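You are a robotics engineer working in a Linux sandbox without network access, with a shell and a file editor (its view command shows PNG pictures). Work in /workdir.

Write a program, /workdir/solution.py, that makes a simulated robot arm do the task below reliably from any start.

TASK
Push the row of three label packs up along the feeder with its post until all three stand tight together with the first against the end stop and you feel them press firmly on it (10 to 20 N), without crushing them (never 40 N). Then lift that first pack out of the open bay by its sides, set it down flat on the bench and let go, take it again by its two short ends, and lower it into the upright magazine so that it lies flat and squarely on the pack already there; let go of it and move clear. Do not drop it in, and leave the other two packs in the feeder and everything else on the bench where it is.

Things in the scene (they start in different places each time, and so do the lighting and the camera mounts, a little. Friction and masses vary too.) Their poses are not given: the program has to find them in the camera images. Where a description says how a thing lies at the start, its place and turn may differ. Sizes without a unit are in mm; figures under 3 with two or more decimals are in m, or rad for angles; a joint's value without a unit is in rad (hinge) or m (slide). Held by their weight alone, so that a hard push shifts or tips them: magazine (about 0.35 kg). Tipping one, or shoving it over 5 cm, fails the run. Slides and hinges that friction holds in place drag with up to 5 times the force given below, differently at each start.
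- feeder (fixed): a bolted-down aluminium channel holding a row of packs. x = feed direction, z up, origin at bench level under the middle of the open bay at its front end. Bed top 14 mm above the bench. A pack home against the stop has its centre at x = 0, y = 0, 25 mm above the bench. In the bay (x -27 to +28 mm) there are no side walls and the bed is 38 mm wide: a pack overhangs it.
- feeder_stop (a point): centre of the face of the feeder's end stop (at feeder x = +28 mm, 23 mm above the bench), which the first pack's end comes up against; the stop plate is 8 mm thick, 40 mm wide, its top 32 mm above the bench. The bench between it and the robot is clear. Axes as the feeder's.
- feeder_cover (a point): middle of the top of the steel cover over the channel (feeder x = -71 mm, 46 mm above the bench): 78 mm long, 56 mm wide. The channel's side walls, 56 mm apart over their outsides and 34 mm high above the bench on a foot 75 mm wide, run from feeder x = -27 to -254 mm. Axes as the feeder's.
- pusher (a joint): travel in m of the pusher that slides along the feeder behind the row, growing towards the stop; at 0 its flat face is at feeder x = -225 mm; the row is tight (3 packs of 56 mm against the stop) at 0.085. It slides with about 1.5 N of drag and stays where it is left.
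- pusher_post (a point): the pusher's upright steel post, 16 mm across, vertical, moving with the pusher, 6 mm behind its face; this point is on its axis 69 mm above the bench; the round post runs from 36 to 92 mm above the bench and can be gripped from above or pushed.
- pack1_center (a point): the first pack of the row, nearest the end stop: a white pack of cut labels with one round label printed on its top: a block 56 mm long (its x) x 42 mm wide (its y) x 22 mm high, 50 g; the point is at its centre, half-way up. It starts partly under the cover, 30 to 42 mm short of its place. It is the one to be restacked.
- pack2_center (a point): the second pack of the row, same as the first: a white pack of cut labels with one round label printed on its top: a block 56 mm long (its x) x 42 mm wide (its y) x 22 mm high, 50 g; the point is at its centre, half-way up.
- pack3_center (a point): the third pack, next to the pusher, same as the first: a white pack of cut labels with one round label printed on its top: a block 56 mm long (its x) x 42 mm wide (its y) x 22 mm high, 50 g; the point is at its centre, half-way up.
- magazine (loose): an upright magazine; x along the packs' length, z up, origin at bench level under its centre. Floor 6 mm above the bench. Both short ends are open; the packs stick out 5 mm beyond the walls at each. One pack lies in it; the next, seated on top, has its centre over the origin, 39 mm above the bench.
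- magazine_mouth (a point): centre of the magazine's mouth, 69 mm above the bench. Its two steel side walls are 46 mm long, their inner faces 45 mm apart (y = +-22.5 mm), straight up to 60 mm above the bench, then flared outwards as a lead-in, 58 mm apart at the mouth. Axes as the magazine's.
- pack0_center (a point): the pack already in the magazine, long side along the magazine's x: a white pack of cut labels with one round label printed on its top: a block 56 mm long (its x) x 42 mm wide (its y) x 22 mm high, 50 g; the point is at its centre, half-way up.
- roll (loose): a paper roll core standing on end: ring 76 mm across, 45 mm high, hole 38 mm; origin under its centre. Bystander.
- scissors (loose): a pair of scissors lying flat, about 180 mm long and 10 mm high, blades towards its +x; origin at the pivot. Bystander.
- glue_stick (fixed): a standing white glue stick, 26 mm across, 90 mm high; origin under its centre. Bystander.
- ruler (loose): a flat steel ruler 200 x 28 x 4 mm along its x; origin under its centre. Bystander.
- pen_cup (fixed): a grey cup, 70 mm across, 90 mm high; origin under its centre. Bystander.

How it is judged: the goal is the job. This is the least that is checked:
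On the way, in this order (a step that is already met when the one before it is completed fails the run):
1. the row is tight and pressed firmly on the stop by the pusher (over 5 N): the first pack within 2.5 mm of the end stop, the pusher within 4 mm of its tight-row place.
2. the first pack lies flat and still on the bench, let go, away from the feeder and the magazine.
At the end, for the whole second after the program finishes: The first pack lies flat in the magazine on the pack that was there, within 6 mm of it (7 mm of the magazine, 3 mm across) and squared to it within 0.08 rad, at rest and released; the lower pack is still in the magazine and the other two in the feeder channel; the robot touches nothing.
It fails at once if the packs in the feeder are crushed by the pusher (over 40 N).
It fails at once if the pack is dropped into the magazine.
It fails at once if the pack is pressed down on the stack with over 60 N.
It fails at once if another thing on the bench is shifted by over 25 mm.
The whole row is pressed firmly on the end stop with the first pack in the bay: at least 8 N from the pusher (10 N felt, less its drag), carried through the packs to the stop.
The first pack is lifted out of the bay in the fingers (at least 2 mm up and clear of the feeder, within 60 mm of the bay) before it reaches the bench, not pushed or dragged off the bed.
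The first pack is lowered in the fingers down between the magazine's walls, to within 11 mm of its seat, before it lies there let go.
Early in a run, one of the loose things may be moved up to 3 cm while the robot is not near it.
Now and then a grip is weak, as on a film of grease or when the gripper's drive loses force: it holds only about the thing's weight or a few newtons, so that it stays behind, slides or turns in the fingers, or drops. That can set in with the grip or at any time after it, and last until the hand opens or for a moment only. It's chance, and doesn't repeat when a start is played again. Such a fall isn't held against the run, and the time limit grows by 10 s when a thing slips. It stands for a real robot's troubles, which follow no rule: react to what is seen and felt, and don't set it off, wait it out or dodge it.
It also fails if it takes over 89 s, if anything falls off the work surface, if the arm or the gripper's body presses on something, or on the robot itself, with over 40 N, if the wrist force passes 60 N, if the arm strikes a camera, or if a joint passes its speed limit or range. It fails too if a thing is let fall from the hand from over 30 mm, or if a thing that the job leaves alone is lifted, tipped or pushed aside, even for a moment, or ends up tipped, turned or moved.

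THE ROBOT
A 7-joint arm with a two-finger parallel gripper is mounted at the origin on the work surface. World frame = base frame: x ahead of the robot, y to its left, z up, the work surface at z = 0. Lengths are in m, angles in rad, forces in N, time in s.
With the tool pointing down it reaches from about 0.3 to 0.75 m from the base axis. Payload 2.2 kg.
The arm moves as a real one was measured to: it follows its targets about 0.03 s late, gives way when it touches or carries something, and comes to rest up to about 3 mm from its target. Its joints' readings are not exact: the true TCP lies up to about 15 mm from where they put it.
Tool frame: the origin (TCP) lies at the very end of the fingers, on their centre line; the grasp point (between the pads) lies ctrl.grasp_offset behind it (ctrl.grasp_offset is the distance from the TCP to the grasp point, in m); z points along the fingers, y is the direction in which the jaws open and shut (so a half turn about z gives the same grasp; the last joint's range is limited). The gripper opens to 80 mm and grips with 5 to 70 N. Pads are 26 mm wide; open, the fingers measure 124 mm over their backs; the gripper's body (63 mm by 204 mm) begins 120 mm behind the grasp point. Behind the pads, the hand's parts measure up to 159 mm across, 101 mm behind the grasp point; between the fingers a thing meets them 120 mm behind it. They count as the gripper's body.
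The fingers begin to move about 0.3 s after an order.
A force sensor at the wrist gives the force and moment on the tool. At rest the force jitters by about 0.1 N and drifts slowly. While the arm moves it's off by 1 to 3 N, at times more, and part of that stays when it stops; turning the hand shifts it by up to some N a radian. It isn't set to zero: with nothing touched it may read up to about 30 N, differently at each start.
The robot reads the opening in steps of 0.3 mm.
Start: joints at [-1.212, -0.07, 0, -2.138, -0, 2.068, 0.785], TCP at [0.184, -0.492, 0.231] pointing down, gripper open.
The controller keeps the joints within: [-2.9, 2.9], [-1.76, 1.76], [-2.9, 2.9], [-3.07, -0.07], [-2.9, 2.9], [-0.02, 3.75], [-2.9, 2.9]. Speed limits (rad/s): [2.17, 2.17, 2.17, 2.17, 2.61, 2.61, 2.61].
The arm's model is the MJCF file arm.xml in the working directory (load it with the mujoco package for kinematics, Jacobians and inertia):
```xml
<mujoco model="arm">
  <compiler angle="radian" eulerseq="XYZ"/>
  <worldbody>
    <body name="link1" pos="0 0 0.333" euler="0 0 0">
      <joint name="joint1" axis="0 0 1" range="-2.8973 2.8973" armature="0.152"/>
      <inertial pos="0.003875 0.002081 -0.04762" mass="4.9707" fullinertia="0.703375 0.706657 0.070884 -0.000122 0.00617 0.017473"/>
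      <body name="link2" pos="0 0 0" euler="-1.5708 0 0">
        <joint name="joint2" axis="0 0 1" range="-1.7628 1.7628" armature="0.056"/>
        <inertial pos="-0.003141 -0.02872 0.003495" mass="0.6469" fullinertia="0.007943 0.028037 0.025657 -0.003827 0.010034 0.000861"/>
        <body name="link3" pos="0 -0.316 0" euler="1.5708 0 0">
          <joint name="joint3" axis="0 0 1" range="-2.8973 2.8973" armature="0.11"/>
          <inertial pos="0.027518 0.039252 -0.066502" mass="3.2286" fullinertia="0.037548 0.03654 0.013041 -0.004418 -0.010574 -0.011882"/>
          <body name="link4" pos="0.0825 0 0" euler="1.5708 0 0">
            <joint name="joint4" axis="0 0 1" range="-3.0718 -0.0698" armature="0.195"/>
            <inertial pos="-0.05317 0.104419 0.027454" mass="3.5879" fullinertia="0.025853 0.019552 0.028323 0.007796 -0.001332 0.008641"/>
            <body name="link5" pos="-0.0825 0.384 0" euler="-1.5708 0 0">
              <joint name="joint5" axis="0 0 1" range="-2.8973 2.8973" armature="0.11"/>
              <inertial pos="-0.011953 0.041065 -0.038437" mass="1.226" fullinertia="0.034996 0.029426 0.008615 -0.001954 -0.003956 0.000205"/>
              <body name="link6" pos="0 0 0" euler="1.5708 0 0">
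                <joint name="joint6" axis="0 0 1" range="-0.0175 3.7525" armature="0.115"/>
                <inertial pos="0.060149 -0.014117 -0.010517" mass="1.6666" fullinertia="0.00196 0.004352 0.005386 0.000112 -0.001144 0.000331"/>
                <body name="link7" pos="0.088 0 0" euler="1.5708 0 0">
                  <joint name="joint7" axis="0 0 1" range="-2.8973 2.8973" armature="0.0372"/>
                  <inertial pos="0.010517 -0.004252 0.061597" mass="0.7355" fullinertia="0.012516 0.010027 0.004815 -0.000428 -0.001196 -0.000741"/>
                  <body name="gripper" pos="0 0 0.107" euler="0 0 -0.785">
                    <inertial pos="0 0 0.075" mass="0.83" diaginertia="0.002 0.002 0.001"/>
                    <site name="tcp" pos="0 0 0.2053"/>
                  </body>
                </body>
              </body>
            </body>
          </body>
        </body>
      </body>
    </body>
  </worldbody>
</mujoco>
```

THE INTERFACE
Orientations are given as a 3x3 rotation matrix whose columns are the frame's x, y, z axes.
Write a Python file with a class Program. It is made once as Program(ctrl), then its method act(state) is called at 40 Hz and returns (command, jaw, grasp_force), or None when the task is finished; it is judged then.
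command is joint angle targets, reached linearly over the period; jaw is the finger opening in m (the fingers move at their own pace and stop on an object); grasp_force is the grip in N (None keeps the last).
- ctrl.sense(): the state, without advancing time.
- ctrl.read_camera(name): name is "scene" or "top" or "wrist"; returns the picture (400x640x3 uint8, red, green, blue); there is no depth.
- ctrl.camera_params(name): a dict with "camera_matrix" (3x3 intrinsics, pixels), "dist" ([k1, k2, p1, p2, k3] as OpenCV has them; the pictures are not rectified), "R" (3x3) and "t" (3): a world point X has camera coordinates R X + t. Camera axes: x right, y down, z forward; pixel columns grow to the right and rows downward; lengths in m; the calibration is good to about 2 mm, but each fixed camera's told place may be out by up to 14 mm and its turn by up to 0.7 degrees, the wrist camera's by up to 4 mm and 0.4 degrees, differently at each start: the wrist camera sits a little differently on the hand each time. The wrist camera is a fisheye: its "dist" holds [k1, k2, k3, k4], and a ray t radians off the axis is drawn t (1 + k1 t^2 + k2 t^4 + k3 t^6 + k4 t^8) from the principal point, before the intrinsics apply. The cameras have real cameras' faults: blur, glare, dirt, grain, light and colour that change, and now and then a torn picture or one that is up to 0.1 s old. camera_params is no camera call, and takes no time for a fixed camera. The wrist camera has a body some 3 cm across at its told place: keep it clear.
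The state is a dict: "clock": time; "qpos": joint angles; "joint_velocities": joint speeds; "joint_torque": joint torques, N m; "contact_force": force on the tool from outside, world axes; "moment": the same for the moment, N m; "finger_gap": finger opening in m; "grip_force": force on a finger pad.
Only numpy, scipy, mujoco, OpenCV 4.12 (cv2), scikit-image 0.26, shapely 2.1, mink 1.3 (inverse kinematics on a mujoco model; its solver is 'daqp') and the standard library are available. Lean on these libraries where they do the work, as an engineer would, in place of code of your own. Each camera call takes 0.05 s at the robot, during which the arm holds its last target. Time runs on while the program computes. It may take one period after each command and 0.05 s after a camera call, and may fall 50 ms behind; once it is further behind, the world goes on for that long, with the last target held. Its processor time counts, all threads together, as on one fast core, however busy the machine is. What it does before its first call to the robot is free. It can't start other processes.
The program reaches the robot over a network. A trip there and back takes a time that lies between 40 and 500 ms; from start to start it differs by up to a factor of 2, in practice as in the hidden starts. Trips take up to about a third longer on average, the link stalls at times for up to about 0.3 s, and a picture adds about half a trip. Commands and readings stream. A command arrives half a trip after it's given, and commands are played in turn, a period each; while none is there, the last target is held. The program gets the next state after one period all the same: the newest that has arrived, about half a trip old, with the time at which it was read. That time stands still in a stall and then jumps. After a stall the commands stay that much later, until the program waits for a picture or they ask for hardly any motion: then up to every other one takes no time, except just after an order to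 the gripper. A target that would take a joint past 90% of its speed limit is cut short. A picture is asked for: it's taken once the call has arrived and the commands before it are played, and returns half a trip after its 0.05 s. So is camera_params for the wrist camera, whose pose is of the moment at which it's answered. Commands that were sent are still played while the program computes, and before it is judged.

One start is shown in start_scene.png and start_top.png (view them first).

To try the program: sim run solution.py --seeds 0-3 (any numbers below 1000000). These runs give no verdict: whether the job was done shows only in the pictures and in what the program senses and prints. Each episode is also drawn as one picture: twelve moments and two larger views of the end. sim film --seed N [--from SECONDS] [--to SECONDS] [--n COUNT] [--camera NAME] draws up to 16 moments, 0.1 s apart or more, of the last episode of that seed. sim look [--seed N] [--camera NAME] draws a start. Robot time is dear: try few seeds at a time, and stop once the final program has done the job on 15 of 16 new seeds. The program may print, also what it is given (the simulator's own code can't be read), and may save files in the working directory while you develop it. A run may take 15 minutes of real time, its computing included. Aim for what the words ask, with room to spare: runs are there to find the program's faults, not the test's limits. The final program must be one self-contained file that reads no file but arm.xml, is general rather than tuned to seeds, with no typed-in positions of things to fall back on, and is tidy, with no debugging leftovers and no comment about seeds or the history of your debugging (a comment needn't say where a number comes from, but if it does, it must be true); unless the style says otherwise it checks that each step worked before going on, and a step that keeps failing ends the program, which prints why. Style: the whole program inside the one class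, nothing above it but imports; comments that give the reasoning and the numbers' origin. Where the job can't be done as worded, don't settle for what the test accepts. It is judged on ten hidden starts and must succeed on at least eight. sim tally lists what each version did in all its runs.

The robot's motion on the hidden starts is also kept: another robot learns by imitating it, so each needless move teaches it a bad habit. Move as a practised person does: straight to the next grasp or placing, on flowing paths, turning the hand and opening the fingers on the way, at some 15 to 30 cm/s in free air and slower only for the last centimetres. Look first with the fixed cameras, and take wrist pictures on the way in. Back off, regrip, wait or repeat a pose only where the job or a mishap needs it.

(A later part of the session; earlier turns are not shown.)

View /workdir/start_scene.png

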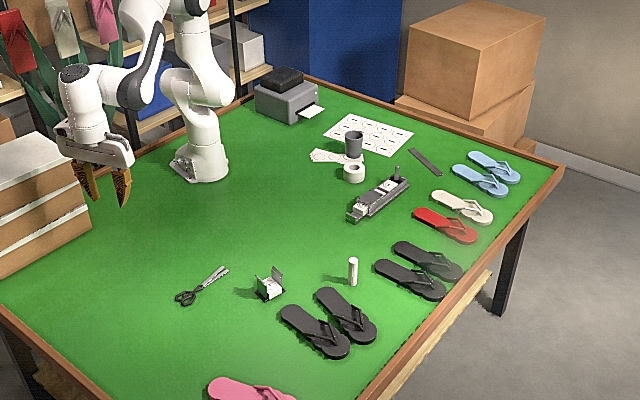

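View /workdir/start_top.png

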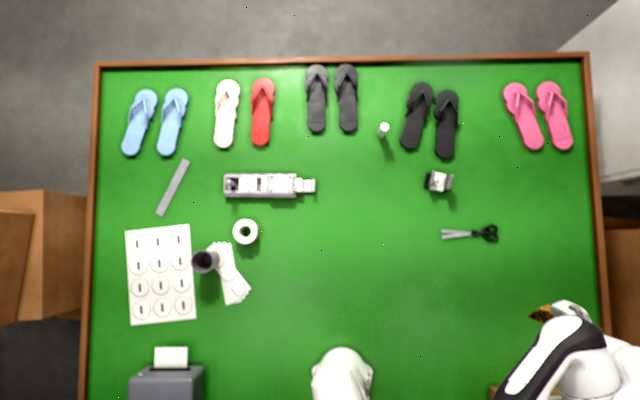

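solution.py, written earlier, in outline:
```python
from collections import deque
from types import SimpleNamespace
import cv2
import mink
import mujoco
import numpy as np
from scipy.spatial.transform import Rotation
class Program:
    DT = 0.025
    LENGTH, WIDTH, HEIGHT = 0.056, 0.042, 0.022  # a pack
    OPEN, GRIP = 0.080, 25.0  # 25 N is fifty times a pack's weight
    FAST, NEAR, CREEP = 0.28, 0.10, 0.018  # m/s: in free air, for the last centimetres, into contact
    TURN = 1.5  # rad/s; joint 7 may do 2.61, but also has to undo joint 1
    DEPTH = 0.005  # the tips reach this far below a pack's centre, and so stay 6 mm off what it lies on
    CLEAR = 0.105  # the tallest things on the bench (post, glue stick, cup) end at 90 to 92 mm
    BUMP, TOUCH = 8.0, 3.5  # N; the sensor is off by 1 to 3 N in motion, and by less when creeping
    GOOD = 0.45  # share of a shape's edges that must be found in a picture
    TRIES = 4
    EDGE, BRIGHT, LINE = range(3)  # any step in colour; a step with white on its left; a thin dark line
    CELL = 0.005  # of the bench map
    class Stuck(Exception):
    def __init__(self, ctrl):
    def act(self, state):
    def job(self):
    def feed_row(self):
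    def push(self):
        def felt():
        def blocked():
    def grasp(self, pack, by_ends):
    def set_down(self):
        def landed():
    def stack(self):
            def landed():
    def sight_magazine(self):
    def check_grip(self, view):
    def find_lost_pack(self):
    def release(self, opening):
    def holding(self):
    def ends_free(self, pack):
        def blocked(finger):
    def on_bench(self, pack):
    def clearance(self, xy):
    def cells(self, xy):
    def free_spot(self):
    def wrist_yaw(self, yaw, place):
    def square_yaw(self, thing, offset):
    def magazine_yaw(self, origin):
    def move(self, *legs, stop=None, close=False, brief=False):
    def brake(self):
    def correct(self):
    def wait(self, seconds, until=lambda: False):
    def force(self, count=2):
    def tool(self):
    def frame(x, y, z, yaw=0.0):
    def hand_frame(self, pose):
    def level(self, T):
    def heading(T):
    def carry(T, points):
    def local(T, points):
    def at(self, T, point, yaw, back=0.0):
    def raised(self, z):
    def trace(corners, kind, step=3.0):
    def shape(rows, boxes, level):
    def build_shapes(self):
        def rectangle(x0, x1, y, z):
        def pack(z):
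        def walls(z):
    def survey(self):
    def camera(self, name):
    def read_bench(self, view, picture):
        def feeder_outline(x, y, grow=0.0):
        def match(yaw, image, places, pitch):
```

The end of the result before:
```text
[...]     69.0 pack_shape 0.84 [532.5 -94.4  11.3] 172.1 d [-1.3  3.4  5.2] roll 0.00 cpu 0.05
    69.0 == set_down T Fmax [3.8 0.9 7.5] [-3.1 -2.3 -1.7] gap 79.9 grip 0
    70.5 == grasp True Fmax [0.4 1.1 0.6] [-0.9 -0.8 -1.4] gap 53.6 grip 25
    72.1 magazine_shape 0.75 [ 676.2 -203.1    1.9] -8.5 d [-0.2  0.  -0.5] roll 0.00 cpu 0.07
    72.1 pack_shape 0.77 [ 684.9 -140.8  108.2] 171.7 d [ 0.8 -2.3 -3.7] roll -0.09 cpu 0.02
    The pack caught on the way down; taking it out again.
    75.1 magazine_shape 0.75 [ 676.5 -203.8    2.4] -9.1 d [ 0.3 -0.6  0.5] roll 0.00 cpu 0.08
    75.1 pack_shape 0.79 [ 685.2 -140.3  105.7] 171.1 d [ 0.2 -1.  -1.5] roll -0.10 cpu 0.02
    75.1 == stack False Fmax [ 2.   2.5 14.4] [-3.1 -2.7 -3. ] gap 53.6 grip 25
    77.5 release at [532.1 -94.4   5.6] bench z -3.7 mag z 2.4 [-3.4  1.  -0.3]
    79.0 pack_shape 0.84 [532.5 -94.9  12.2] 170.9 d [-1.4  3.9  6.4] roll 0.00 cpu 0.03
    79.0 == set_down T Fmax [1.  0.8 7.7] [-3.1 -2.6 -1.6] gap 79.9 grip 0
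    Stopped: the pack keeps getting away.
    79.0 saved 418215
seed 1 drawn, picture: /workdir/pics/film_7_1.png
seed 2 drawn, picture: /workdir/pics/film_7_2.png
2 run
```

```bash
cd /workdir; cat > an.py <<'E'
import pickle,numpy as np,cv2,sys,glob,os
from types import SimpleNamespace as NS
import solution
np.set_printoptions(precision=1,suppress=True,linewidth=200)
p=solution.Program.__new__(solution.Program);p.build_shapes()
def load(k): return pickle.load(open(f'd/run_{k}.pk','rb'))
def view(V,e):
    v=NS(**V[e[1]][1]);v.im=V[e[1]][0];v.tone=p.tone(v.im);v.pose=e[6];v.blockers=e[7];return v
def draw(v,sh,T,k=5,w=48):
    seen=p.visible(v,sh,T);px=p.project(v,p.carry(T,sh.points[seen]));c=np.clip(((px.min(0)+px.max(0))/2).astype(int),w,(640-w,400-w))
    im=cv2.resize((255*(v.im[c[1]-w:c[1]+w,c[0]-w:c[0]+w,::-1]/255.)**.8).astype('u1'),None,fx=k,fy=k,interpolation=cv2.INTER_CUBIC)
    for a in px: cv2.circle(im,tuple(np.rint((a-c+w+.5)*k-.5).astype(int)),1,(0,0,255),-1)
    return im
def sheet(o,n=4,f='m.png'):
    o=o+[0*o[0]]*(-len(o)%n);cv2.imwrite(f,np.vstack([np.hstack(o[i:i+n]) for i in range(0,len(o),n)]))
def trace(L,a,b,s=2):
    for l in L[::s]:
        if a<l[0]['clock']<b: print('%.2f'%l[0]['clock'],l[1][:3]*1000,l[3][:3,3]*1000,l[2][:2]*1000,l[0]['contact_force'],'%.1f %.1f'%(l[0]['finger_gap']*1000,l[0]['grip_force']))
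E
python - <<'E'
from an import *
o=[]
for k in(399935,418215):
    L,V,E=load(k)
    for e in [e for e in E[1:] if e[0]!='feeder_shape'][:6]:
        o.append(draw(view(V,e),getattr(p,e[0]),e[5]))
sheet(o)
L,V,E=load(418215);trace(L,26,28.2);print()
L,V,E=load(399935);trace(L,4.5,9.8,3);print();trace(L,12.7,15.6,3);print();trace(L,20.4,23.4)
E
```

View /workdir/m.png

```text
26.06 [ 682.3 -142.   106.9] [ 683.  -141.1  105.9] [ 0. -0.] [ -0.9  -3.1 -10.6] 53.6 25.0
26.11 [ 682.2 -142.8  106.8] [ 683.  -141.1  105.9] [ 0. -0.] [ -0.9  -3.3 -10.5] 53.6 25.0
26.16 [ 682.  -144.4  106.7] [ 683.  -141.1  105.9] [ 0. -0.] [ -0.9  -3.1 -10.7] 53.6 25.0
26.21 [ 681.8 -147.1  106.4] [ 683.  -141.1  105.9] [ 0. -0.] [ -0.8  -3.  -10.4] 53.6 25.0
26.26 [ 681.4 -150.8  106. ] [ 682.9 -141.5  105.9] [ 0. -0.] [ -0.9  -2.8 -10.5] 53.6 25.0
26.31 [ 680.9 -155.6  105.5] [ 682.6 -142.7  105.9] [ 0. -0.] [ -1.   -2.5 -10.6] 53.6 25.0
26.36 [ 680.2 -161.4  104.9] [ 682.  -145.2  105.8] [ 0. -0.] [ -0.5  -2.  -10.7] 53.6 25.0
26.41 [ 679.5 -167.9  104.2] [ 681.1 -149.   105.4] [ 0. -0.] [ -0.4  -2.  -10.2] 53.6 25.0
26.46 [ 678.8 -174.9  103.4] [ 680.1 -154.3  104.8] [ 0. -0.] [ -0.7  -2.8 -10.4] 53.6 25.0
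26.51 [ 678.1 -181.6  102.5] [ 679.2 -160.7  104.1] [ 0. -0.] [ -1.   -2.6 -10.5] 53.6 25.0
26.56 [ 677.4 -187.7  101.5] [ 678.5 -168.   103.3] [ 0. -0.] [ -0.9  -2.9 -10.6] 53.6 25.0
26.61 [ 676.9 -192.8  100.2] [ 677.8 -175.7  102.4] [ 0. -0.] [ -0.2  -2.4 -10.7] 53.6 25.0
26.66 [ 676.5 -196.8   98.8] [ 677.1 -183.2  101.4] [ 0. -0.] [ -0.2  -2.7 -10. ] 53.6 25.0
26.71 [ 676.1 -199.8   97.1] [ 676.4 -189.9  100.3] [ 0. -0.] [ -0.7  -3.8 -11. ] 53.6 25.0
26.76 [ 675.9 -201.7   95.2] [ 675.7 -195.3   99. ] [ 0. -0.] [ -0.7  -4.3 -10.3] 53.6 25.0
26.81 [ 675.8 -202.8   93.2] [ 675.1 -199.2   97.5] [ 0. -0.] [-1.7 -4.8 -9.6] 53.6 25.0
26.86 [ 675.8 -203.2   91. ] [ 674.6 -201.5   95.9] [ 0. -0.] [ -1.2  -4.1 -10.3] 53.6 25.0
26.91 [ 675.8 -203.3   88.8] [ 674.4 -202.6   94.2] [ 0. -0.] [ -1.1  -3.7 -10.5] 53.6 25.0
26.96 [ 675.8 -203.3   86.6] [ 674.6 -203.    92.3] [ 0. -0.] [ -1.5  -3.7 -10.7] 53.6 25.0
27.01 [ 675.8 -203.3   84.3] [ 674.9 -203.    90.2] [ 0.2 -0.1] [ -1.3  -2.6 -10.7] 53.6 25.0
27.06 [ 675.8 -203.3   82.1] [ 675.2 -202.9   87.9] [ 0.3 -0.1] [ -0.8  -2.5 -10.3] 53.6 25.0
27.11 [ 675.8 -203.3   79.8] [ 675.3 -203.    85.6] [ 0.3 -0.2] [ -0.9  -3.1 -10.8] 53.6 25.0
27.16 [ 675.8 -203.3   77.4] [ 675.4 -203.    83.2] [ 0.4 -0.2] [ -0.5  -3.1 -10.4] 53.6 25.0
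27.21 [ 675.8 -203.3   75. ] [ 675.5 -203.    81. ] [ 0.4 -0.3] [ -0.2  -3.4 -10.9] 53.6 25.0
27.26 [ 675.8 -203.3   72.4] [ 675.6 -203.1   78.7] [ 0.5 -0.3] [ -1.   -2.7 -10.6] 53.6 25.0
27.31 [ 675.8 -203.3   69.8] [ 675.7 -203.1   76.4] [ 0.5 -0.4] [ -1.   -3.  -10.3] 53.6 25.0
27.36 [ 675.8 -203.3   67. ] [ 675.7 -203.1   74.1] [ 0.5 -0.4] [ -1.1  -2.6 -10.6] 53.6 25.0
27.41 [ 675.8 -203.3   64.2] [ 675.7 -203.1   71.6] [ 0.5 -0.4] [ -1.6  -3.1 -10.1] 53.6 25.0
27.46 [ 675.8 -203.3   61.2] [ 675.7 -203.1   68.9] [ 0.5 -0.5] [ -1.2  -3.4 -10.8] 53.6 25.0
27.51 [ 675.8 -203.3   58.3] [ 675.7 -203.1   66.1] [ 0.5 -0.5] [-1.1 -3.  -9.4] 53.6 25.0
27.56 [ 675.8 -203.3   55.5] [ 676.  -202.9   64.1] [ 0.5 -0.6] [-3.  -2.  -2.8] 53.6 25.0
27.61 [ 675.8 -203.3   53.2] [ 676.  -202.8   63.6] [ 0.5 -0.6] [-3.  -1.8 -1.3] 53.6 25.0
27.66 [ 675.8 -203.3   52.8] [ 675.9 -202.7   63.4] [ 0.5 -0.7] [-3.  -1.4  0.4] 53.6 25.0
27.71 [ 675.8 -203.3   53.1] [ 675.9 -202.5   62.3] [ 0.4 -0.8] [-3.3 -0.   4.1] 53.6 25.0
27.76 [ 675.8 -203.3   53.9] [ 675.9 -202.2   60.2] [ 0.4 -0.9] [-0.5 -1.9 -7.8] 53.6 25.0
27.81 [ 675.8 -203.3   55.6] [ 675.5 -202.4   55. ] [ 0.4 -0.9] [ -1.1  -4.6 -10.8] 53.6 25.0
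27.86 [ 675.8 -203.3   58.3] [ 675.4 -202.9   50. ] [ 0.4 -0.9] [ -1.9  -3.1 -12.9] 53.6 25.0
27.91 [ 675.8 -203.3   62. ] [ 675.8 -203.5   48. ] [ 0.4 -0.9] [ -0.9  -2.8 -12.5] 53.6 25.0
27.96 [ 675.8 -203.2   66.8] [ 676.5 -203.7   49.6] [ 0.4 -0.9] [ -0.7  -2.1 -13. ] 53.6 25.0
28.01 [ 675.8 -202.6   72.5] [ 677.6 -203.8   53.9] [ 0.4 -0.9] [  0.2  -2.5 -11.8] 53.6 25.0
28.06 [ 676.  -201.    78.8] [ 677.8 -203.9   59.6] [ 0.4 -0.9] [ -0.8  -3.5 -11.5] 53.6 25.0
28.11 [ 676.3 -197.8   85.1] [ 677.5 -203.7   65.7] [ 0.4 -0.9] [ -1.2  -2.7 -10.3] 53.6 25.0
28.16 [ 676.9 -192.8   90.9] [ 677.2 -203.6   72.1] [ 0.4 -0.8] [ -1.6  -4.4 -11.4] 53.6 25.0

4.57 [561.8 299.1 129.7] [561.4 299.  129. ] [0. 0.] [ 2.3 -0.2 -3.1] 79.9 0.0
4.64 [563.6 299.2 128.6] [561.4 299.  129. ] [0. 0.] [ 2.3 -0.3 -3. ] 79.9 0.0
4.72 [567.4 299.4 126.3] [561.5 298.9 129. ] [0. 0.] [ 2.1 -0.2 -3. ] 79.9 0.0
4.79 [573.3 299.7 122.9] [562.1 298.9 128.5] [0. 0.] [ 1.3 -0.4 -2.4] 79.9 0.0
4.87 [580.9 300.1 118.1] [565.2 298.9 126.8] [0. 0.] [ 1.7 -0.1 -2.3] 79.9 0.0
4.94 [588.6 300.6 111.9] [571.1 299.2 123.1] [0. 0.] [ 1.4 -0.3 -2.1] 79.9 0.0
5.02 [595.1 301.1 104.4] [579.2 299.4 117.5] [0. 0.] [ 1.6 -1.  -1.7] 79.9 0.0
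5.09 [599.6 301.6  95.8] [587.7 299.4 110.5] [0. 0.] [ 2.1 -0.1 -2.2] 79.9 0.0
5.17 [602.1 301.6  86.7] [594.6 299.6 102.6] [0. 0.] [ 2.7 -0.9 -2.3] 79.9 0.0
5.24 [603.2 300.4  77.8] [599.1 300.2  94. ] [0. 0.] [ 3.3  0.7 -3.4] 79.9 0.0
5.32 [604.  297.9  70.1] [601.2 300.9  84.7] [0. 0.] [ 2.1 -0.2 -2.3] 79.9 0.0
5.39 [605.  293.7  64.2] [602.1 300.5  75.6] [0. 0.] [ 1.5  0.1 -4.1] 79.9 0.0
5.47 [606.3 288.2  60.1] [602.9 298.3  67.8] [0. 0.] [ 2.   0.5 -3.3] 79.9 0.0
5.54 [607.8 281.7  57.6] [604.1 293.8  61.9] [0. 0.] [ 2.9  0.4 -2.9] 79.9 0.0
5.62 [609.5 274.7  56.2] [605.2 291.   59.6] [0. 0.] [-2.2  6.5  2.4] 79.9 3.7
5.69 [611.2 267.6  55.5] [605.5 289.   59.4] [0. 0.] [-1.5  7.6  2. ] 79.9 3.8
5.77 [612.9 260.4  55.2] [607.1 283.3  59. ] [0. 0.] [-2.2  8.3  4.6] 79.9 3.9
5.84 [614.6 253.1  55.2] [609.3 274.7  58.6] [0. 0.] [-1.6  7.3  4.6] 79.9 4.0
5.92 [616.4 245.8  55.2] [611.4 265.9  58.5] [0. 0.] [-2.6  7.3  4.5] 79.9 4.1
5.99 [618.1 238.5  55.2] [613.2 258.5  58.6] [0. 0.] [-2.6  6.2  4.5] 79.9 4.0
6.07 [619.4 233.3  55.2] [614.8 252.2  58.5] [0. 0.] [-1.4  6.9  5.7] 79.9 4.1
6.14 [619.7 231.9  55.2] [616.4 245.6  58.5] [0. 0.] [-1.4  8.1  4.9] 79.9 4.2
6.22 [620.  230.6  55.2] [617.9 239.3  58.5] [0. 0.] [-1.7  7.   5.6] 79.9 4.1
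6.28 [620.4 229.1  55.2] [618.6 236.4  58.5] [0. 0.] [-1.3  5.9  4.6] 79.9 3.9
6.37 [620.7 227.6  55.2] [618.5 236.4  58.4] [0. 0.] [-0.1  5.5  2.2] 79.9 2.8
6.43 [621.1 226.1  55.2] [618.8 236.1  58.1] [0. 0.] [-1.3  7.4  4.9] 79.9 4.0
6.52 [621.4 224.8  55.2] [618.9 235.7  58.2] [0. 0.] [-1.6  7.5  4.2] 79.9 4.1
6.59 [621.7 223.6  55.2] [619.2 234.3  58.2] [0. 0.] [-1.6  7.6  4.3] 79.9 4.1
6.66 [622.  222.2  55.2] [619.6 232.6  58.2] [0. 0.] [-1.5  7.1  4.2] 79.9 4.1
6.73 [622.3 220.9  55.2] [620.  230.8  58.2] [0. 0.] [-1.5  6.7  4.6] 79.9 4.0
6.82 [622.7 219.5  55.2] [620.3 229.5  58.2] [0. 0.] [-1.2  7.4  3.8] 79.9 4.0
6.89 [623.  218.2  55.2] [620.6 228.5  58.2] [0. 0.] [-1.2  7.3  4.1] 79.9 4.1
6.96 [623.3 216.9  55.2] [620.9 227.4  58.2] [0. 0.] [-1.7  7.9  4.3] 79.9 4.1
7.04 [623.6 215.6  55.2] [621.3 225.7  58.2] [0. 0.] [-0.9  7.6  4.1] 79.9 4.1
7.12 [623.9 214.3  55.2] [621.6 224.3  58.2] [0. 0.] [-1.6  7.8  4.5] 79.9 4.0
7.19 [624.2 213.   55.2] [621.9 223.   58.2] [0. 0.] [-1.5  7.5  4.1] 79.9 4.0
7.27 [624.5 211.6  55.2] [622.2 221.8  58.2] [0. 0.] [-1.2  7.   4.2] 79.9 4.1
7.34 [624.9 210.3  55.2] [622.5 220.5  58.2] [0. 0.] [-1.6  7.4  4.3] 79.9 4.1
7.42 [625.2 208.9  55.2] [622.9 219.2  58.2] [0. 0.] [-1.3  7.2  4.2] 79.9 4.1
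7.49 [625.5 207.6  55.2] [623.2 217.8  58.2] [0. 0.] [-1.2  7.2  4.5] 79.9 4.1
7.57 [625.8 206.2  55.2] [623.5 216.4  58.2] [0. 0.] [-1.6  7.2  4.2] 79.9 4.1
7.64 [626.1 204.9  55.2] [623.9 215.1  58.2] [0. 0.] [-1.5  7.3  4.3] 79.9 4.1
7.72 [626.5 203.5  55.2] [624.2 213.7  58.2] [0. 0.] [-1.   7.4  4.5] 79.9 4.1
7.79 [626.8 202.2  55.2] [624.5 212.4  58.2] [0. 0.] [-1.4  7.1  4.7] 79.9 4.1
7.87 [627.1 200.9  55.2] [624.8 211.1  58.2] [0. 0.] [-1.4  7.5  4.3] 79.9 4.1
7.94 [627.4 199.7  55.2] [625.  210.2  58.2] [0. 0.] [-1.2  8.9  4. ] 79.9 4.9
8.02 [627.6 198.6  55.2] [625.1 210.1  58.1] [0. 0.] [-1.6  9.7  4.3] 80.3 5.2
8.09 [627.9 197.6  55.2] [625.1 210.   58.1] [0. 0.] [-1.8 10.8  4.2] 80.3 5.8
8.17 [628.1 196.8  55.2] [625.1 209.9  58.1] [0. 0.] [-1.9 11.9  4. ] 80.3 6.4
8.24 [628.2 196.2  55.2] [625.2 209.9  58. ] [0. 0.] [-2.2 12.8  3.8] 80.3 6.9
8.32 [628.3 195.6  55.2] [625.2 209.8  58. ] [0. 0.] [-2.4 13.4  3.7] 80.3 7.2
8.39 [628.5 195.2  55.2] [625.2 209.8  57.9] [0. 0.] [-2.3 13.9  3.8] 80.3 7.5
8.47 [628.6 194.7  55.2] [625.2 209.7  57.9] [0. 0.] [-2.4 14.5  3.6] 80.3 7.7
8.54 [628.6 194.4  55.2] [625.2 209.7  57.9] [0. 0.] [-2.6 15.1  3.6] 80.3 8.0
8.62 [628.7 194.1  55.2] [625.2 209.7  57.9] [0. 0.] [-2.7 15.4  3.5] 80.3 8.2
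8.69 [628.8 193.9  55.2] [625.2 209.7  57.9] [0. 0.] [-2.7 15.6  3.5] 80.3 8.3
8.76 [628.8 193.7  55.2] [625.2 209.7  57.9] [0. 0.] [-2.7 15.9  3.6] 80.3 8.4
8.84 [628.9 193.5  55.2] [625.2 209.6  57.8] [0. 0.] [-2.8 16.1  3.6] 80.3 8.6
8.92 [628.9 193.3  55.2] [625.3 209.6  57.8] [0. 0.] [-2.9 16.4  3.3] 80.3 8.7
8.99 [628.9 193.2  55.2] [625.3 209.6  57.8] [0. 0.] [-2.9 16.6  3.4] 80.3 8.7
9.07 [628.9 193.4  55.2] [625.3 209.6  57.8] [0. 0.] [-3.  16.7  3.4] 80.3 8.8
9.14 [628.7 194.4  55.3] [625.3 209.6  57.8] [0. 0.] [-2.8 16.8  3.4] 80.3 8.9
9.22 [628.1 196.7  55.6] [625.3 209.6  57.8] [0. 0.] [-2.6 16.2  3.4] 80.3 8.6
9.28 [627.3 200.5  56.2] [625.2 209.8  57.8] [0. 0.] [-2.2 15.1  3.2] 80.3 7.9
9.37 [626.2 205.3  57.9] [625.1 210.1  57.9] [0. 0.] [-1.1 11.5  2.9] 80.3 6.3
9.44 [625.1 210.   61.9] [625.1 210.5  58. ] [0. 0.] [-0.7  7.3  2.4] 80.3 4.1
9.52 [624.2 213.8  68.5] [625.  211.1  58.6] [0. 0.] [ 0.8  2.9 -0.6] 79.9 1.8
9.58 [623.7 216.   77.7] [624.7 211.8  59.7] [0. 0.] [ 2.1  0.3 -3.4] 79.9 0.1
9.67 [623.7 216.3  87.9] [624.7 214.2  64.7] [0. 0.] [ 2.8 -0.8 -4.9] 79.9 0.0
9.74 [624.1 214.5  97.1] [624.7 217.4  74.7] [0. 0.] [ 3.1  0.1 -3.5] 79.9 0.0

12.71 [656.6  97.2  18.1] [657.4  97.2  17.7] [0.8 1.4] [-4.2  1.5 -2.4] 56.2 0.0
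12.78 [656.6  97.2  18.1] [657.4  97.2  17.7] [0.8 1.4] [-4.3  1.7 -2.8] 49.7 0.0
12.86 [656.6  97.2  18.1] [657.   97.2  17.6] [0.8 1.4] [-8.2  0.3 -0. ] 41.6 4.0
12.93 [656.6  97.2  18.3] [656.8  97.1  17.6] [0.8 1.4] [-5.1  0.8 -2.9] 40.0 25.0
13.01 [656.6  97.2  19.6] [656.8  97.1  17.6] [0.8 1.4] [-5.2  0.8 -2.5] 40.0 25.0
13.08 [656.6  97.2  22.5] [656.8  97.1  17.6] [0.8 1.4] [-5.1  0.9 -2.5] 40.0 25.0
13.15 [656.6  97.2  27.3] [656.9  97.1  17.7] [0.8 1.4] [-5.3  0.8 -4.3] 40.0 25.0
13.23 [656.4  97.1  33.9] [657.   97.1  18.4] [0.8 1.4] [-4.8  0.8 -6.8] 40.0 25.0
13.30 [655.3  96.   41.4] [657.   97.2  21.2] [0.8 1.4] [-4.7  1.8 -7.9] 40.0 25.0
13.38 [652.1  92.8  48. ] [657.4  97.2  28.1] [0.8 1.4] [-4.6  2.6 -6.3] 40.0 25.0
13.45 [645.7  86.6  52.7] [657.7  97.2  38.3] [0.6 1.1] [-4.6  0.9 -3.8] 40.0 25.0
13.53 [636.2  77.2  55.1] [655.9  94.9  49.4] [0.4 0.8] [-3.1  3.3 -2.5] 40.0 25.0
13.61 [623.9  65.1  55.6] [649.3  88.5  54.6] [0.3 0.6] [-2.3  2.2 -2.3] 40.0 25.0
13.68 [609.7  51.2  54.9] [638.2  77.4  55.4] [0.2 0.4] [-1.5  1.8 -3.6] 40.0 25.0
13.76 [595.1  36.8  53.6] [625.8  63.4  54.6] [0.2 0.3] [-1.1  2.1 -2.8] 40.0 25.0
13.83 [581.7  23.6  51.7] [611.2  48.1  53.4] [0.1 0.2] [-0.3  1.5 -5. ] 40.0 25.0
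13.91 [570.7  12.8  48.6] [595.4  33.   52.3] [0.1 0.2] [-1.3  1.3 -3.6] 40.0 25.0
13.98 [562.8   5.   43.7] [581.   19.5  50.9] [0.1 0.1] [-2.2  2.1 -2.1] 40.0 25.0
14.06 [558.1   0.4  37.3] [569.2   8.6  48.3] [0.  0.1] [-1.8  0.2 -2.7] 40.0 25.0
14.13 [556.1  -1.6  29.9] [560.8   1.3  43.5] [0.  0.1] [-1.6  0.9 -2.6] 40.0 25.0
14.21 [555.6  -2.   22.7] [555.9  -2.4  36.8] [0.  0.1] [-1.5  0.8 -2.1] 40.0 25.0
14.28 [555.6  -2.   16.9] [553.7  -3.3  29.4] [0.  0.1] [-1.6  1.4 -2.5] 40.0 25.0
14.36 [555.6  -2.   12.8] [553.7  -2.6  21.7] [0.5 0.3] [-1.1  2.  -3.1] 40.0 25.0
14.43 [555.6  -2.   10.1] [554.   -2.1  14.7] [0.9 0.3] [-0.8  2.6 -4.3] 40.0 25.0
14.51 [555.6  -2.    8.4] [554.6  -2.1  10.2] [1.2 0.3] [-0.9  2.6 -4.7] 40.0 25.0
14.58 [555.6  -2.    7. ] [555.4  -2.1   8.3] [1.4 0.4] [-0.8  2.4 -3.9] 40.0 25.0
14.66 [555.6  -2.    5.7] [555.8  -2.1   7.8] [1.4 0.4] [-0.4  2.1 -3.3] 40.0 25.0
14.73 [555.6  -2.    4.3] [555.9  -2.1   7.1] [1.3 0.4] [-0.7  2.2 -3.1] 40.0 25.0
14.80 [555.6  -2.    3. ] [555.8  -2.1   5.9] [1.3 0.4] [-0.4  2.  -3.3] 40.0 25.0
14.88 [555.6  -2.    1.6] [555.7  -2.2   4. ] [1.3 0.5] [-0.4  2.  -2.9] 40.0 25.0
14.96 [555.6  -2.    2. ] [555.9  -2.2   3.2] [1.2 0.5] [-0.3  1.9 -2.3] 40.0 25.0
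15.03 [555.6  -2.    3.1] [555.9  -2.1   3.1] [1.2 0.5] [-1.9  1.7  1.5] 40.0 25.0
15.10 [555.6  -2.    3.1] [556.   -2.1   3.1] [1.2 0.5] [-2.3  1.8  1.2] 40.0 25.0
15.18 [555.6  -2.    3.1] [556.1  -2.1   3.2] [1.2 0.5] [-1.2  2.  -1.5] 40.0 25.0
15.26 [555.6  -2.    3.1] [556.1  -2.1   3.2] [1.2 0.5] [-1.2  2.1 -1.5] 40.0 25.0
15.32 [555.6  -2.    3.1] [556.1  -2.1   3.2] [1.2 0.5] [-1.1  2.1 -1.4] 40.0 25.0
15.41 [555.6  -2.    3.1] [556.2  -2.1   3.2] [1.2 0.5] [-0.7  1.9 -2.8] 44.9 0.0
15.48 [555.6  -2.    3.5] [556.2  -2.1   3.2] [1.2 0.5] [-0.7  1.9 -2.8] 51.7 0.0
15.55 [555.6  -2.    5. ] [556.2  -2.1   3.2] [1.2 0.5] [-0.6  2.  -2.8] 58.2 0.0

20.52 [ 438.7 -111.2  103.1] [ 438.4 -110.5  102.3] [ 0. -0.] [ 0.7 -6.6 -3.6] 53.9 25.0
20.57 [ 438.8 -111.7  103. ] [ 438.4 -110.5  102.3] [ 0. -0.] [ 0.8 -6.7 -3.6] 53.9 25.0
20.62 [ 439.2 -112.8  103. ] [ 438.4 -110.5  102.3] [ 0. -0.] [ 0.8 -6.7 -3.7] 53.9 25.0
20.68 [ 439.9 -114.9  102.8] [ 438.4 -110.5  102.3] [ 0. -0.] [ 0.8 -6.5 -3.5] 53.9 25.0
20.73 [ 441.  -117.9  102.6] [ 438.4 -110.8  102.3] [ 0. -0.] [ 0.8 -6.5 -3.5] 53.9 25.0
20.77 [ 442.4 -121.9  102.3] [ 438.4 -111.6  102.4] [ 0. -0.] [ 0.6 -6.  -3.5] 53.9 25.0
20.82 [ 444.2 -127.   102. ] [ 438.7 -113.2  102.5] [ 0. -0.] [ 0.2 -6.  -3.2] 53.9 25.0
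20.88 [ 446.2 -132.9  101.5] [ 439.4 -116.1  102.6] [ 0. -0.] [-0.7 -6.7 -3.5] 53.9 25.0
20.93 [ 448.5 -139.5  101.1] [ 440.8 -120.3  102.5] [ 0. -0.] [ 0.3 -6.5 -3.4] 53.9 25.0
20.98 [ 450.9 -146.3  100.6] [ 442.7 -125.6  102.1] [ 0. -0.] [ 0.2 -5.9 -3.2] 53.9 25.0
21.02 [ 453.2 -153.   100. ] [ 445.  -132.   101.4] [ 0. -0.] [ 0.7 -5.6 -3.5] 53.9 25.0
21.07 [ 455.4 -159.    99.2] [ 447.5 -139.2  100.6] [ 0. -0.] [-0.4 -6.9 -3. ] 53.9 25.0
21.12 [ 457.2 -164.3   98.3] [ 450.2 -146.6   99.9] [ 0. -0.] [ 0.6 -5.9 -3.1] 53.9 25.0
21.18 [ 458.7 -168.6   97.1] [ 452.8 -153.9   99.1] [ 0. -0.] [ 0.2 -7.  -4.5] 53.9 25.0
21.22 [ 459.8 -171.8   95.6] [ 454.8 -159.4   98.4] [ 0. -0.] [-0.2 -7.3 -3.8] 53.9 25.0
21.27 [ 460.6 -174.    93.9] [ 457.  -165.8   97.3] [ 0. -0.] [ 0.9 -7.  -3.9] 53.9 25.0
21.32 [ 461.1 -175.3   92. ] [ 458.2 -169.3   96.4] [ 0. -0.] [ 0.3 -7.8 -3.5] 53.9 25.0
21.38 [ 461.3 -176.    89.9] [ 459.3 -172.7   94.8] [ 0. -0.] [ 0.3 -8.1 -3.4] 53.9 25.0
21.42 [ 461.4 -176.2   87.7] [ 459.6 -174.2   93.4] [ 0. -0.] [ 0.7 -7.1 -3. ] 53.9 25.0
21.48 [ 461.4 -176.2   85.5] [ 460.  -175.3   91.4] [ 0. -0.] [ 0.7 -7.1 -3.4] 53.9 25.0
21.52 [ 461.4 -176.2   83.2] [ 460.4 -175.7   89.4] [ 0.2 -0.1] [ 0.  -6.9 -3.4] 53.9 25.0
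21.57 [ 461.4 -176.2   81. ] [ 460.7 -175.7   87.3] [ 0.3 -0.2] [ 0.1 -7.1 -3.1] 53.9 25.0
21.62 [ 461.4 -176.2   78.7] [ 460.8 -175.7   85.5] [ 0.4 -0.2] [ 0.2 -7.1 -3.3] 53.9 25.0
21.68 [ 461.4 -176.2   76.4] [ 460.8 -175.7   82.8] [ 0.5 -0.3] [ 0.6 -6.7 -3.2] 53.9 25.0
21.73 [ 461.4 -176.2   74. ] [ 460.9 -175.7   80.4] [ 0.5 -0.4] [ 0.5 -7.5 -2.3] 53.9 25.0
21.77 [ 461.4 -176.2   71.5] [ 461.  -175.8   78.1] [ 0.6 -0.5] [ 0.8 -7.  -3.2] 53.9 25.0
21.82 [ 461.4 -176.2   68.9] [ 461.1 -175.8   75.8] [ 0.6 -0.5] [ 0.6 -6.8 -2.5] 53.9 25.0
21.88 [ 461.4 -176.2   66.1] [ 461.2 -175.9   73.5] [ 0.7 -0.6] [ 0.5 -7.3 -3. ] 53.9 25.0
21.93 [ 461.4 -176.2   63.3] [ 461.3 -175.9   71.1] [ 0.7 -0.6] [ 0.3 -7.2 -3.5] 53.9 25.0
21.98 [ 461.4 -176.2   60.4] [ 461.3 -175.9   68.5] [ 0.7 -0.7] [ 0.1 -7.3 -3.4] 53.9 25.0
22.02 [ 461.4 -176.2   57.5] [ 461.3 -176.    65.7] [ 0.7 -0.7] [ 0.2 -6.9 -3.3] 53.9 25.0
22.07 [ 461.4 -176.2   54.6] [ 461.3 -176.    62.9] [ 0.7 -0.7] [ 1.  -6.8 -3.1] 53.9 25.0
22.12 [ 461.4 -176.2   51.9] [ 461.3 -176.    60.4] [ 0.7 -0.8] [ 0.9 -6.4 -3.6] 53.9 25.0
22.18 [ 461.4 -176.2   49.4] [ 461.3 -176.    56.9] [ 0.7 -0.8] [ 0.5 -6.4 -3.7] 53.9 25.0
22.23 [ 461.4 -176.2   47.2] [ 461.3 -176.    53.9] [ 0.7 -0.8] [ 1.1 -6.9 -3.4] 53.9 25.0
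22.27 [ 461.4 -176.2   45.3] [ 461.4 -176.1   51.5] [ 0.7 -0.8] [ 1.4 -6.7 -3.4] 53.9 25.0
22.32 [ 461.4 -176.2   43.7] [ 461.4 -176.2   48.5] [ 0.7 -0.8] [ 0.6 -6.9 -3.7] 53.9 25.0
22.38 [ 461.4 -176.2   42.3] [ 461.5 -176.2   46.2] [ 0.7 -0.8] [ 0.4 -7.2 -3.5] 53.9 25.0
22.43 [ 461.4 -176.2   41.2] [ 461.5 -176.3   44.4] [ 0.6 -0.8] [ 0.8 -7.1 -3.6] 53.9 25.0
22.48 [ 461.4 -176.2   40.3] [ 461.6 -176.3   42.9] [ 0.6 -0.8] [ 0.8 -6.9 -3.4] 53.9 25.0
22.52 [ 461.4 -176.2   39.4] [ 461.6 -176.3   41.7] [ 0.6 -0.8] [ 0.4 -7.1 -3.2] 53.9 25.0
22.57 [ 461.4 -176.2   38.5] [ 461.6 -176.3   40.8] [ 0.5 -0.7] [ 0.7 -6.4 -3.2] 53.9 25.0
22.62 [ 461.4 -176.2   37.6] [ 461.6 -176.3   40. ] [ 0.5 -0.7] [ 0.2 -6.9 -3.1] 53.9 25.0
22.68 [ 461.4 -176.2   36.7] [ 461.5 -176.3   39.2] [ 0.5 -0.7] [ 0.7 -7.  -3. ] 53.9 25.0
22.73 [ 461.4 -176.2   35.8] [ 461.4 -176.3   38.4] [ 0.5 -0.7] [ 0.8 -7.1 -3.2] 53.9 25.0
22.77 [ 461.4 -176.2   34.9] [ 461.4 -176.3   37.5] [ 0.5 -0.7] [ 0.9 -6.8 -3. ] 53.9 25.0
22.82 [ 461.4 -176.2   34. ] [ 461.3 -176.2   36.6] [ 0.5 -0.7] [ 0.7 -6.8 -3.1] 53.9 25.0
22.88 [ 461.4 -176.2   33.1] [ 461.3 -176.2   35.6] [ 0.5 -0.7] [ 0.6 -6.7 -3.1] 53.9 25.0
22.93 [ 461.4 -176.2   32.2] [ 461.3 -176.2   34.7] [ 0.5 -0.6] [ 0.7 -6.7 -3.1] 53.9 25.0
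22.98 [ 461.4 -176.2   32. ] [ 461.5 -176.3   34.1] [ 0.5 -0.6] [-1.1 -5.9  2.4] 53.9 25.0
23.02 [ 461.4 -176.2   33.2] [ 461.6 -176.4   34.1] [ 0.5 -0.6] [-1.  -6.5  1.8] 53.9 25.0
23.07 [ 461.4 -176.2   34.1] [ 461.6 -176.4   34.1] [ 0.5 -0.6] [-1.  -6.2  2.8] 53.9 25.0
23.12 [ 461.4 -176.2   34.1] [ 461.6 -176.4   34.1] [ 0.5 -0.6] [-1.1 -6.4  2.6] 53.9 25.0
23.18 [ 461.4 -176.2   34.1] [ 461.6 -176.4   34.1] [ 0.5 -0.6] [-0.8 -6.4  0.9] 53.9 25.0
23.22 [ 461.4 -176.2   34.1] [ 461.6 -176.4   34.1] [ 0.5 -0.6] [-0.3 -6.6  0.2] 53.9 25.0
23.27 [ 461.4 -176.2   34.1] [ 461.6 -176.4   34.1] [ 0.5 -0.6] [-0.6 -6.5  0.3] 53.9 25.0
23.32 [ 461.4 -176.2   34.1] [ 461.6 -176.4   34.1] [ 0.5 -0.6] [-0.6 -6.5  0.2] 53.9 25.0
23.37 [ 461.4 -176.2   34.1] [ 461.6 -176.4   34.1] [ 0.5 -0.6] [-0.5 -6.5  0.3] 53.9 25.0
```

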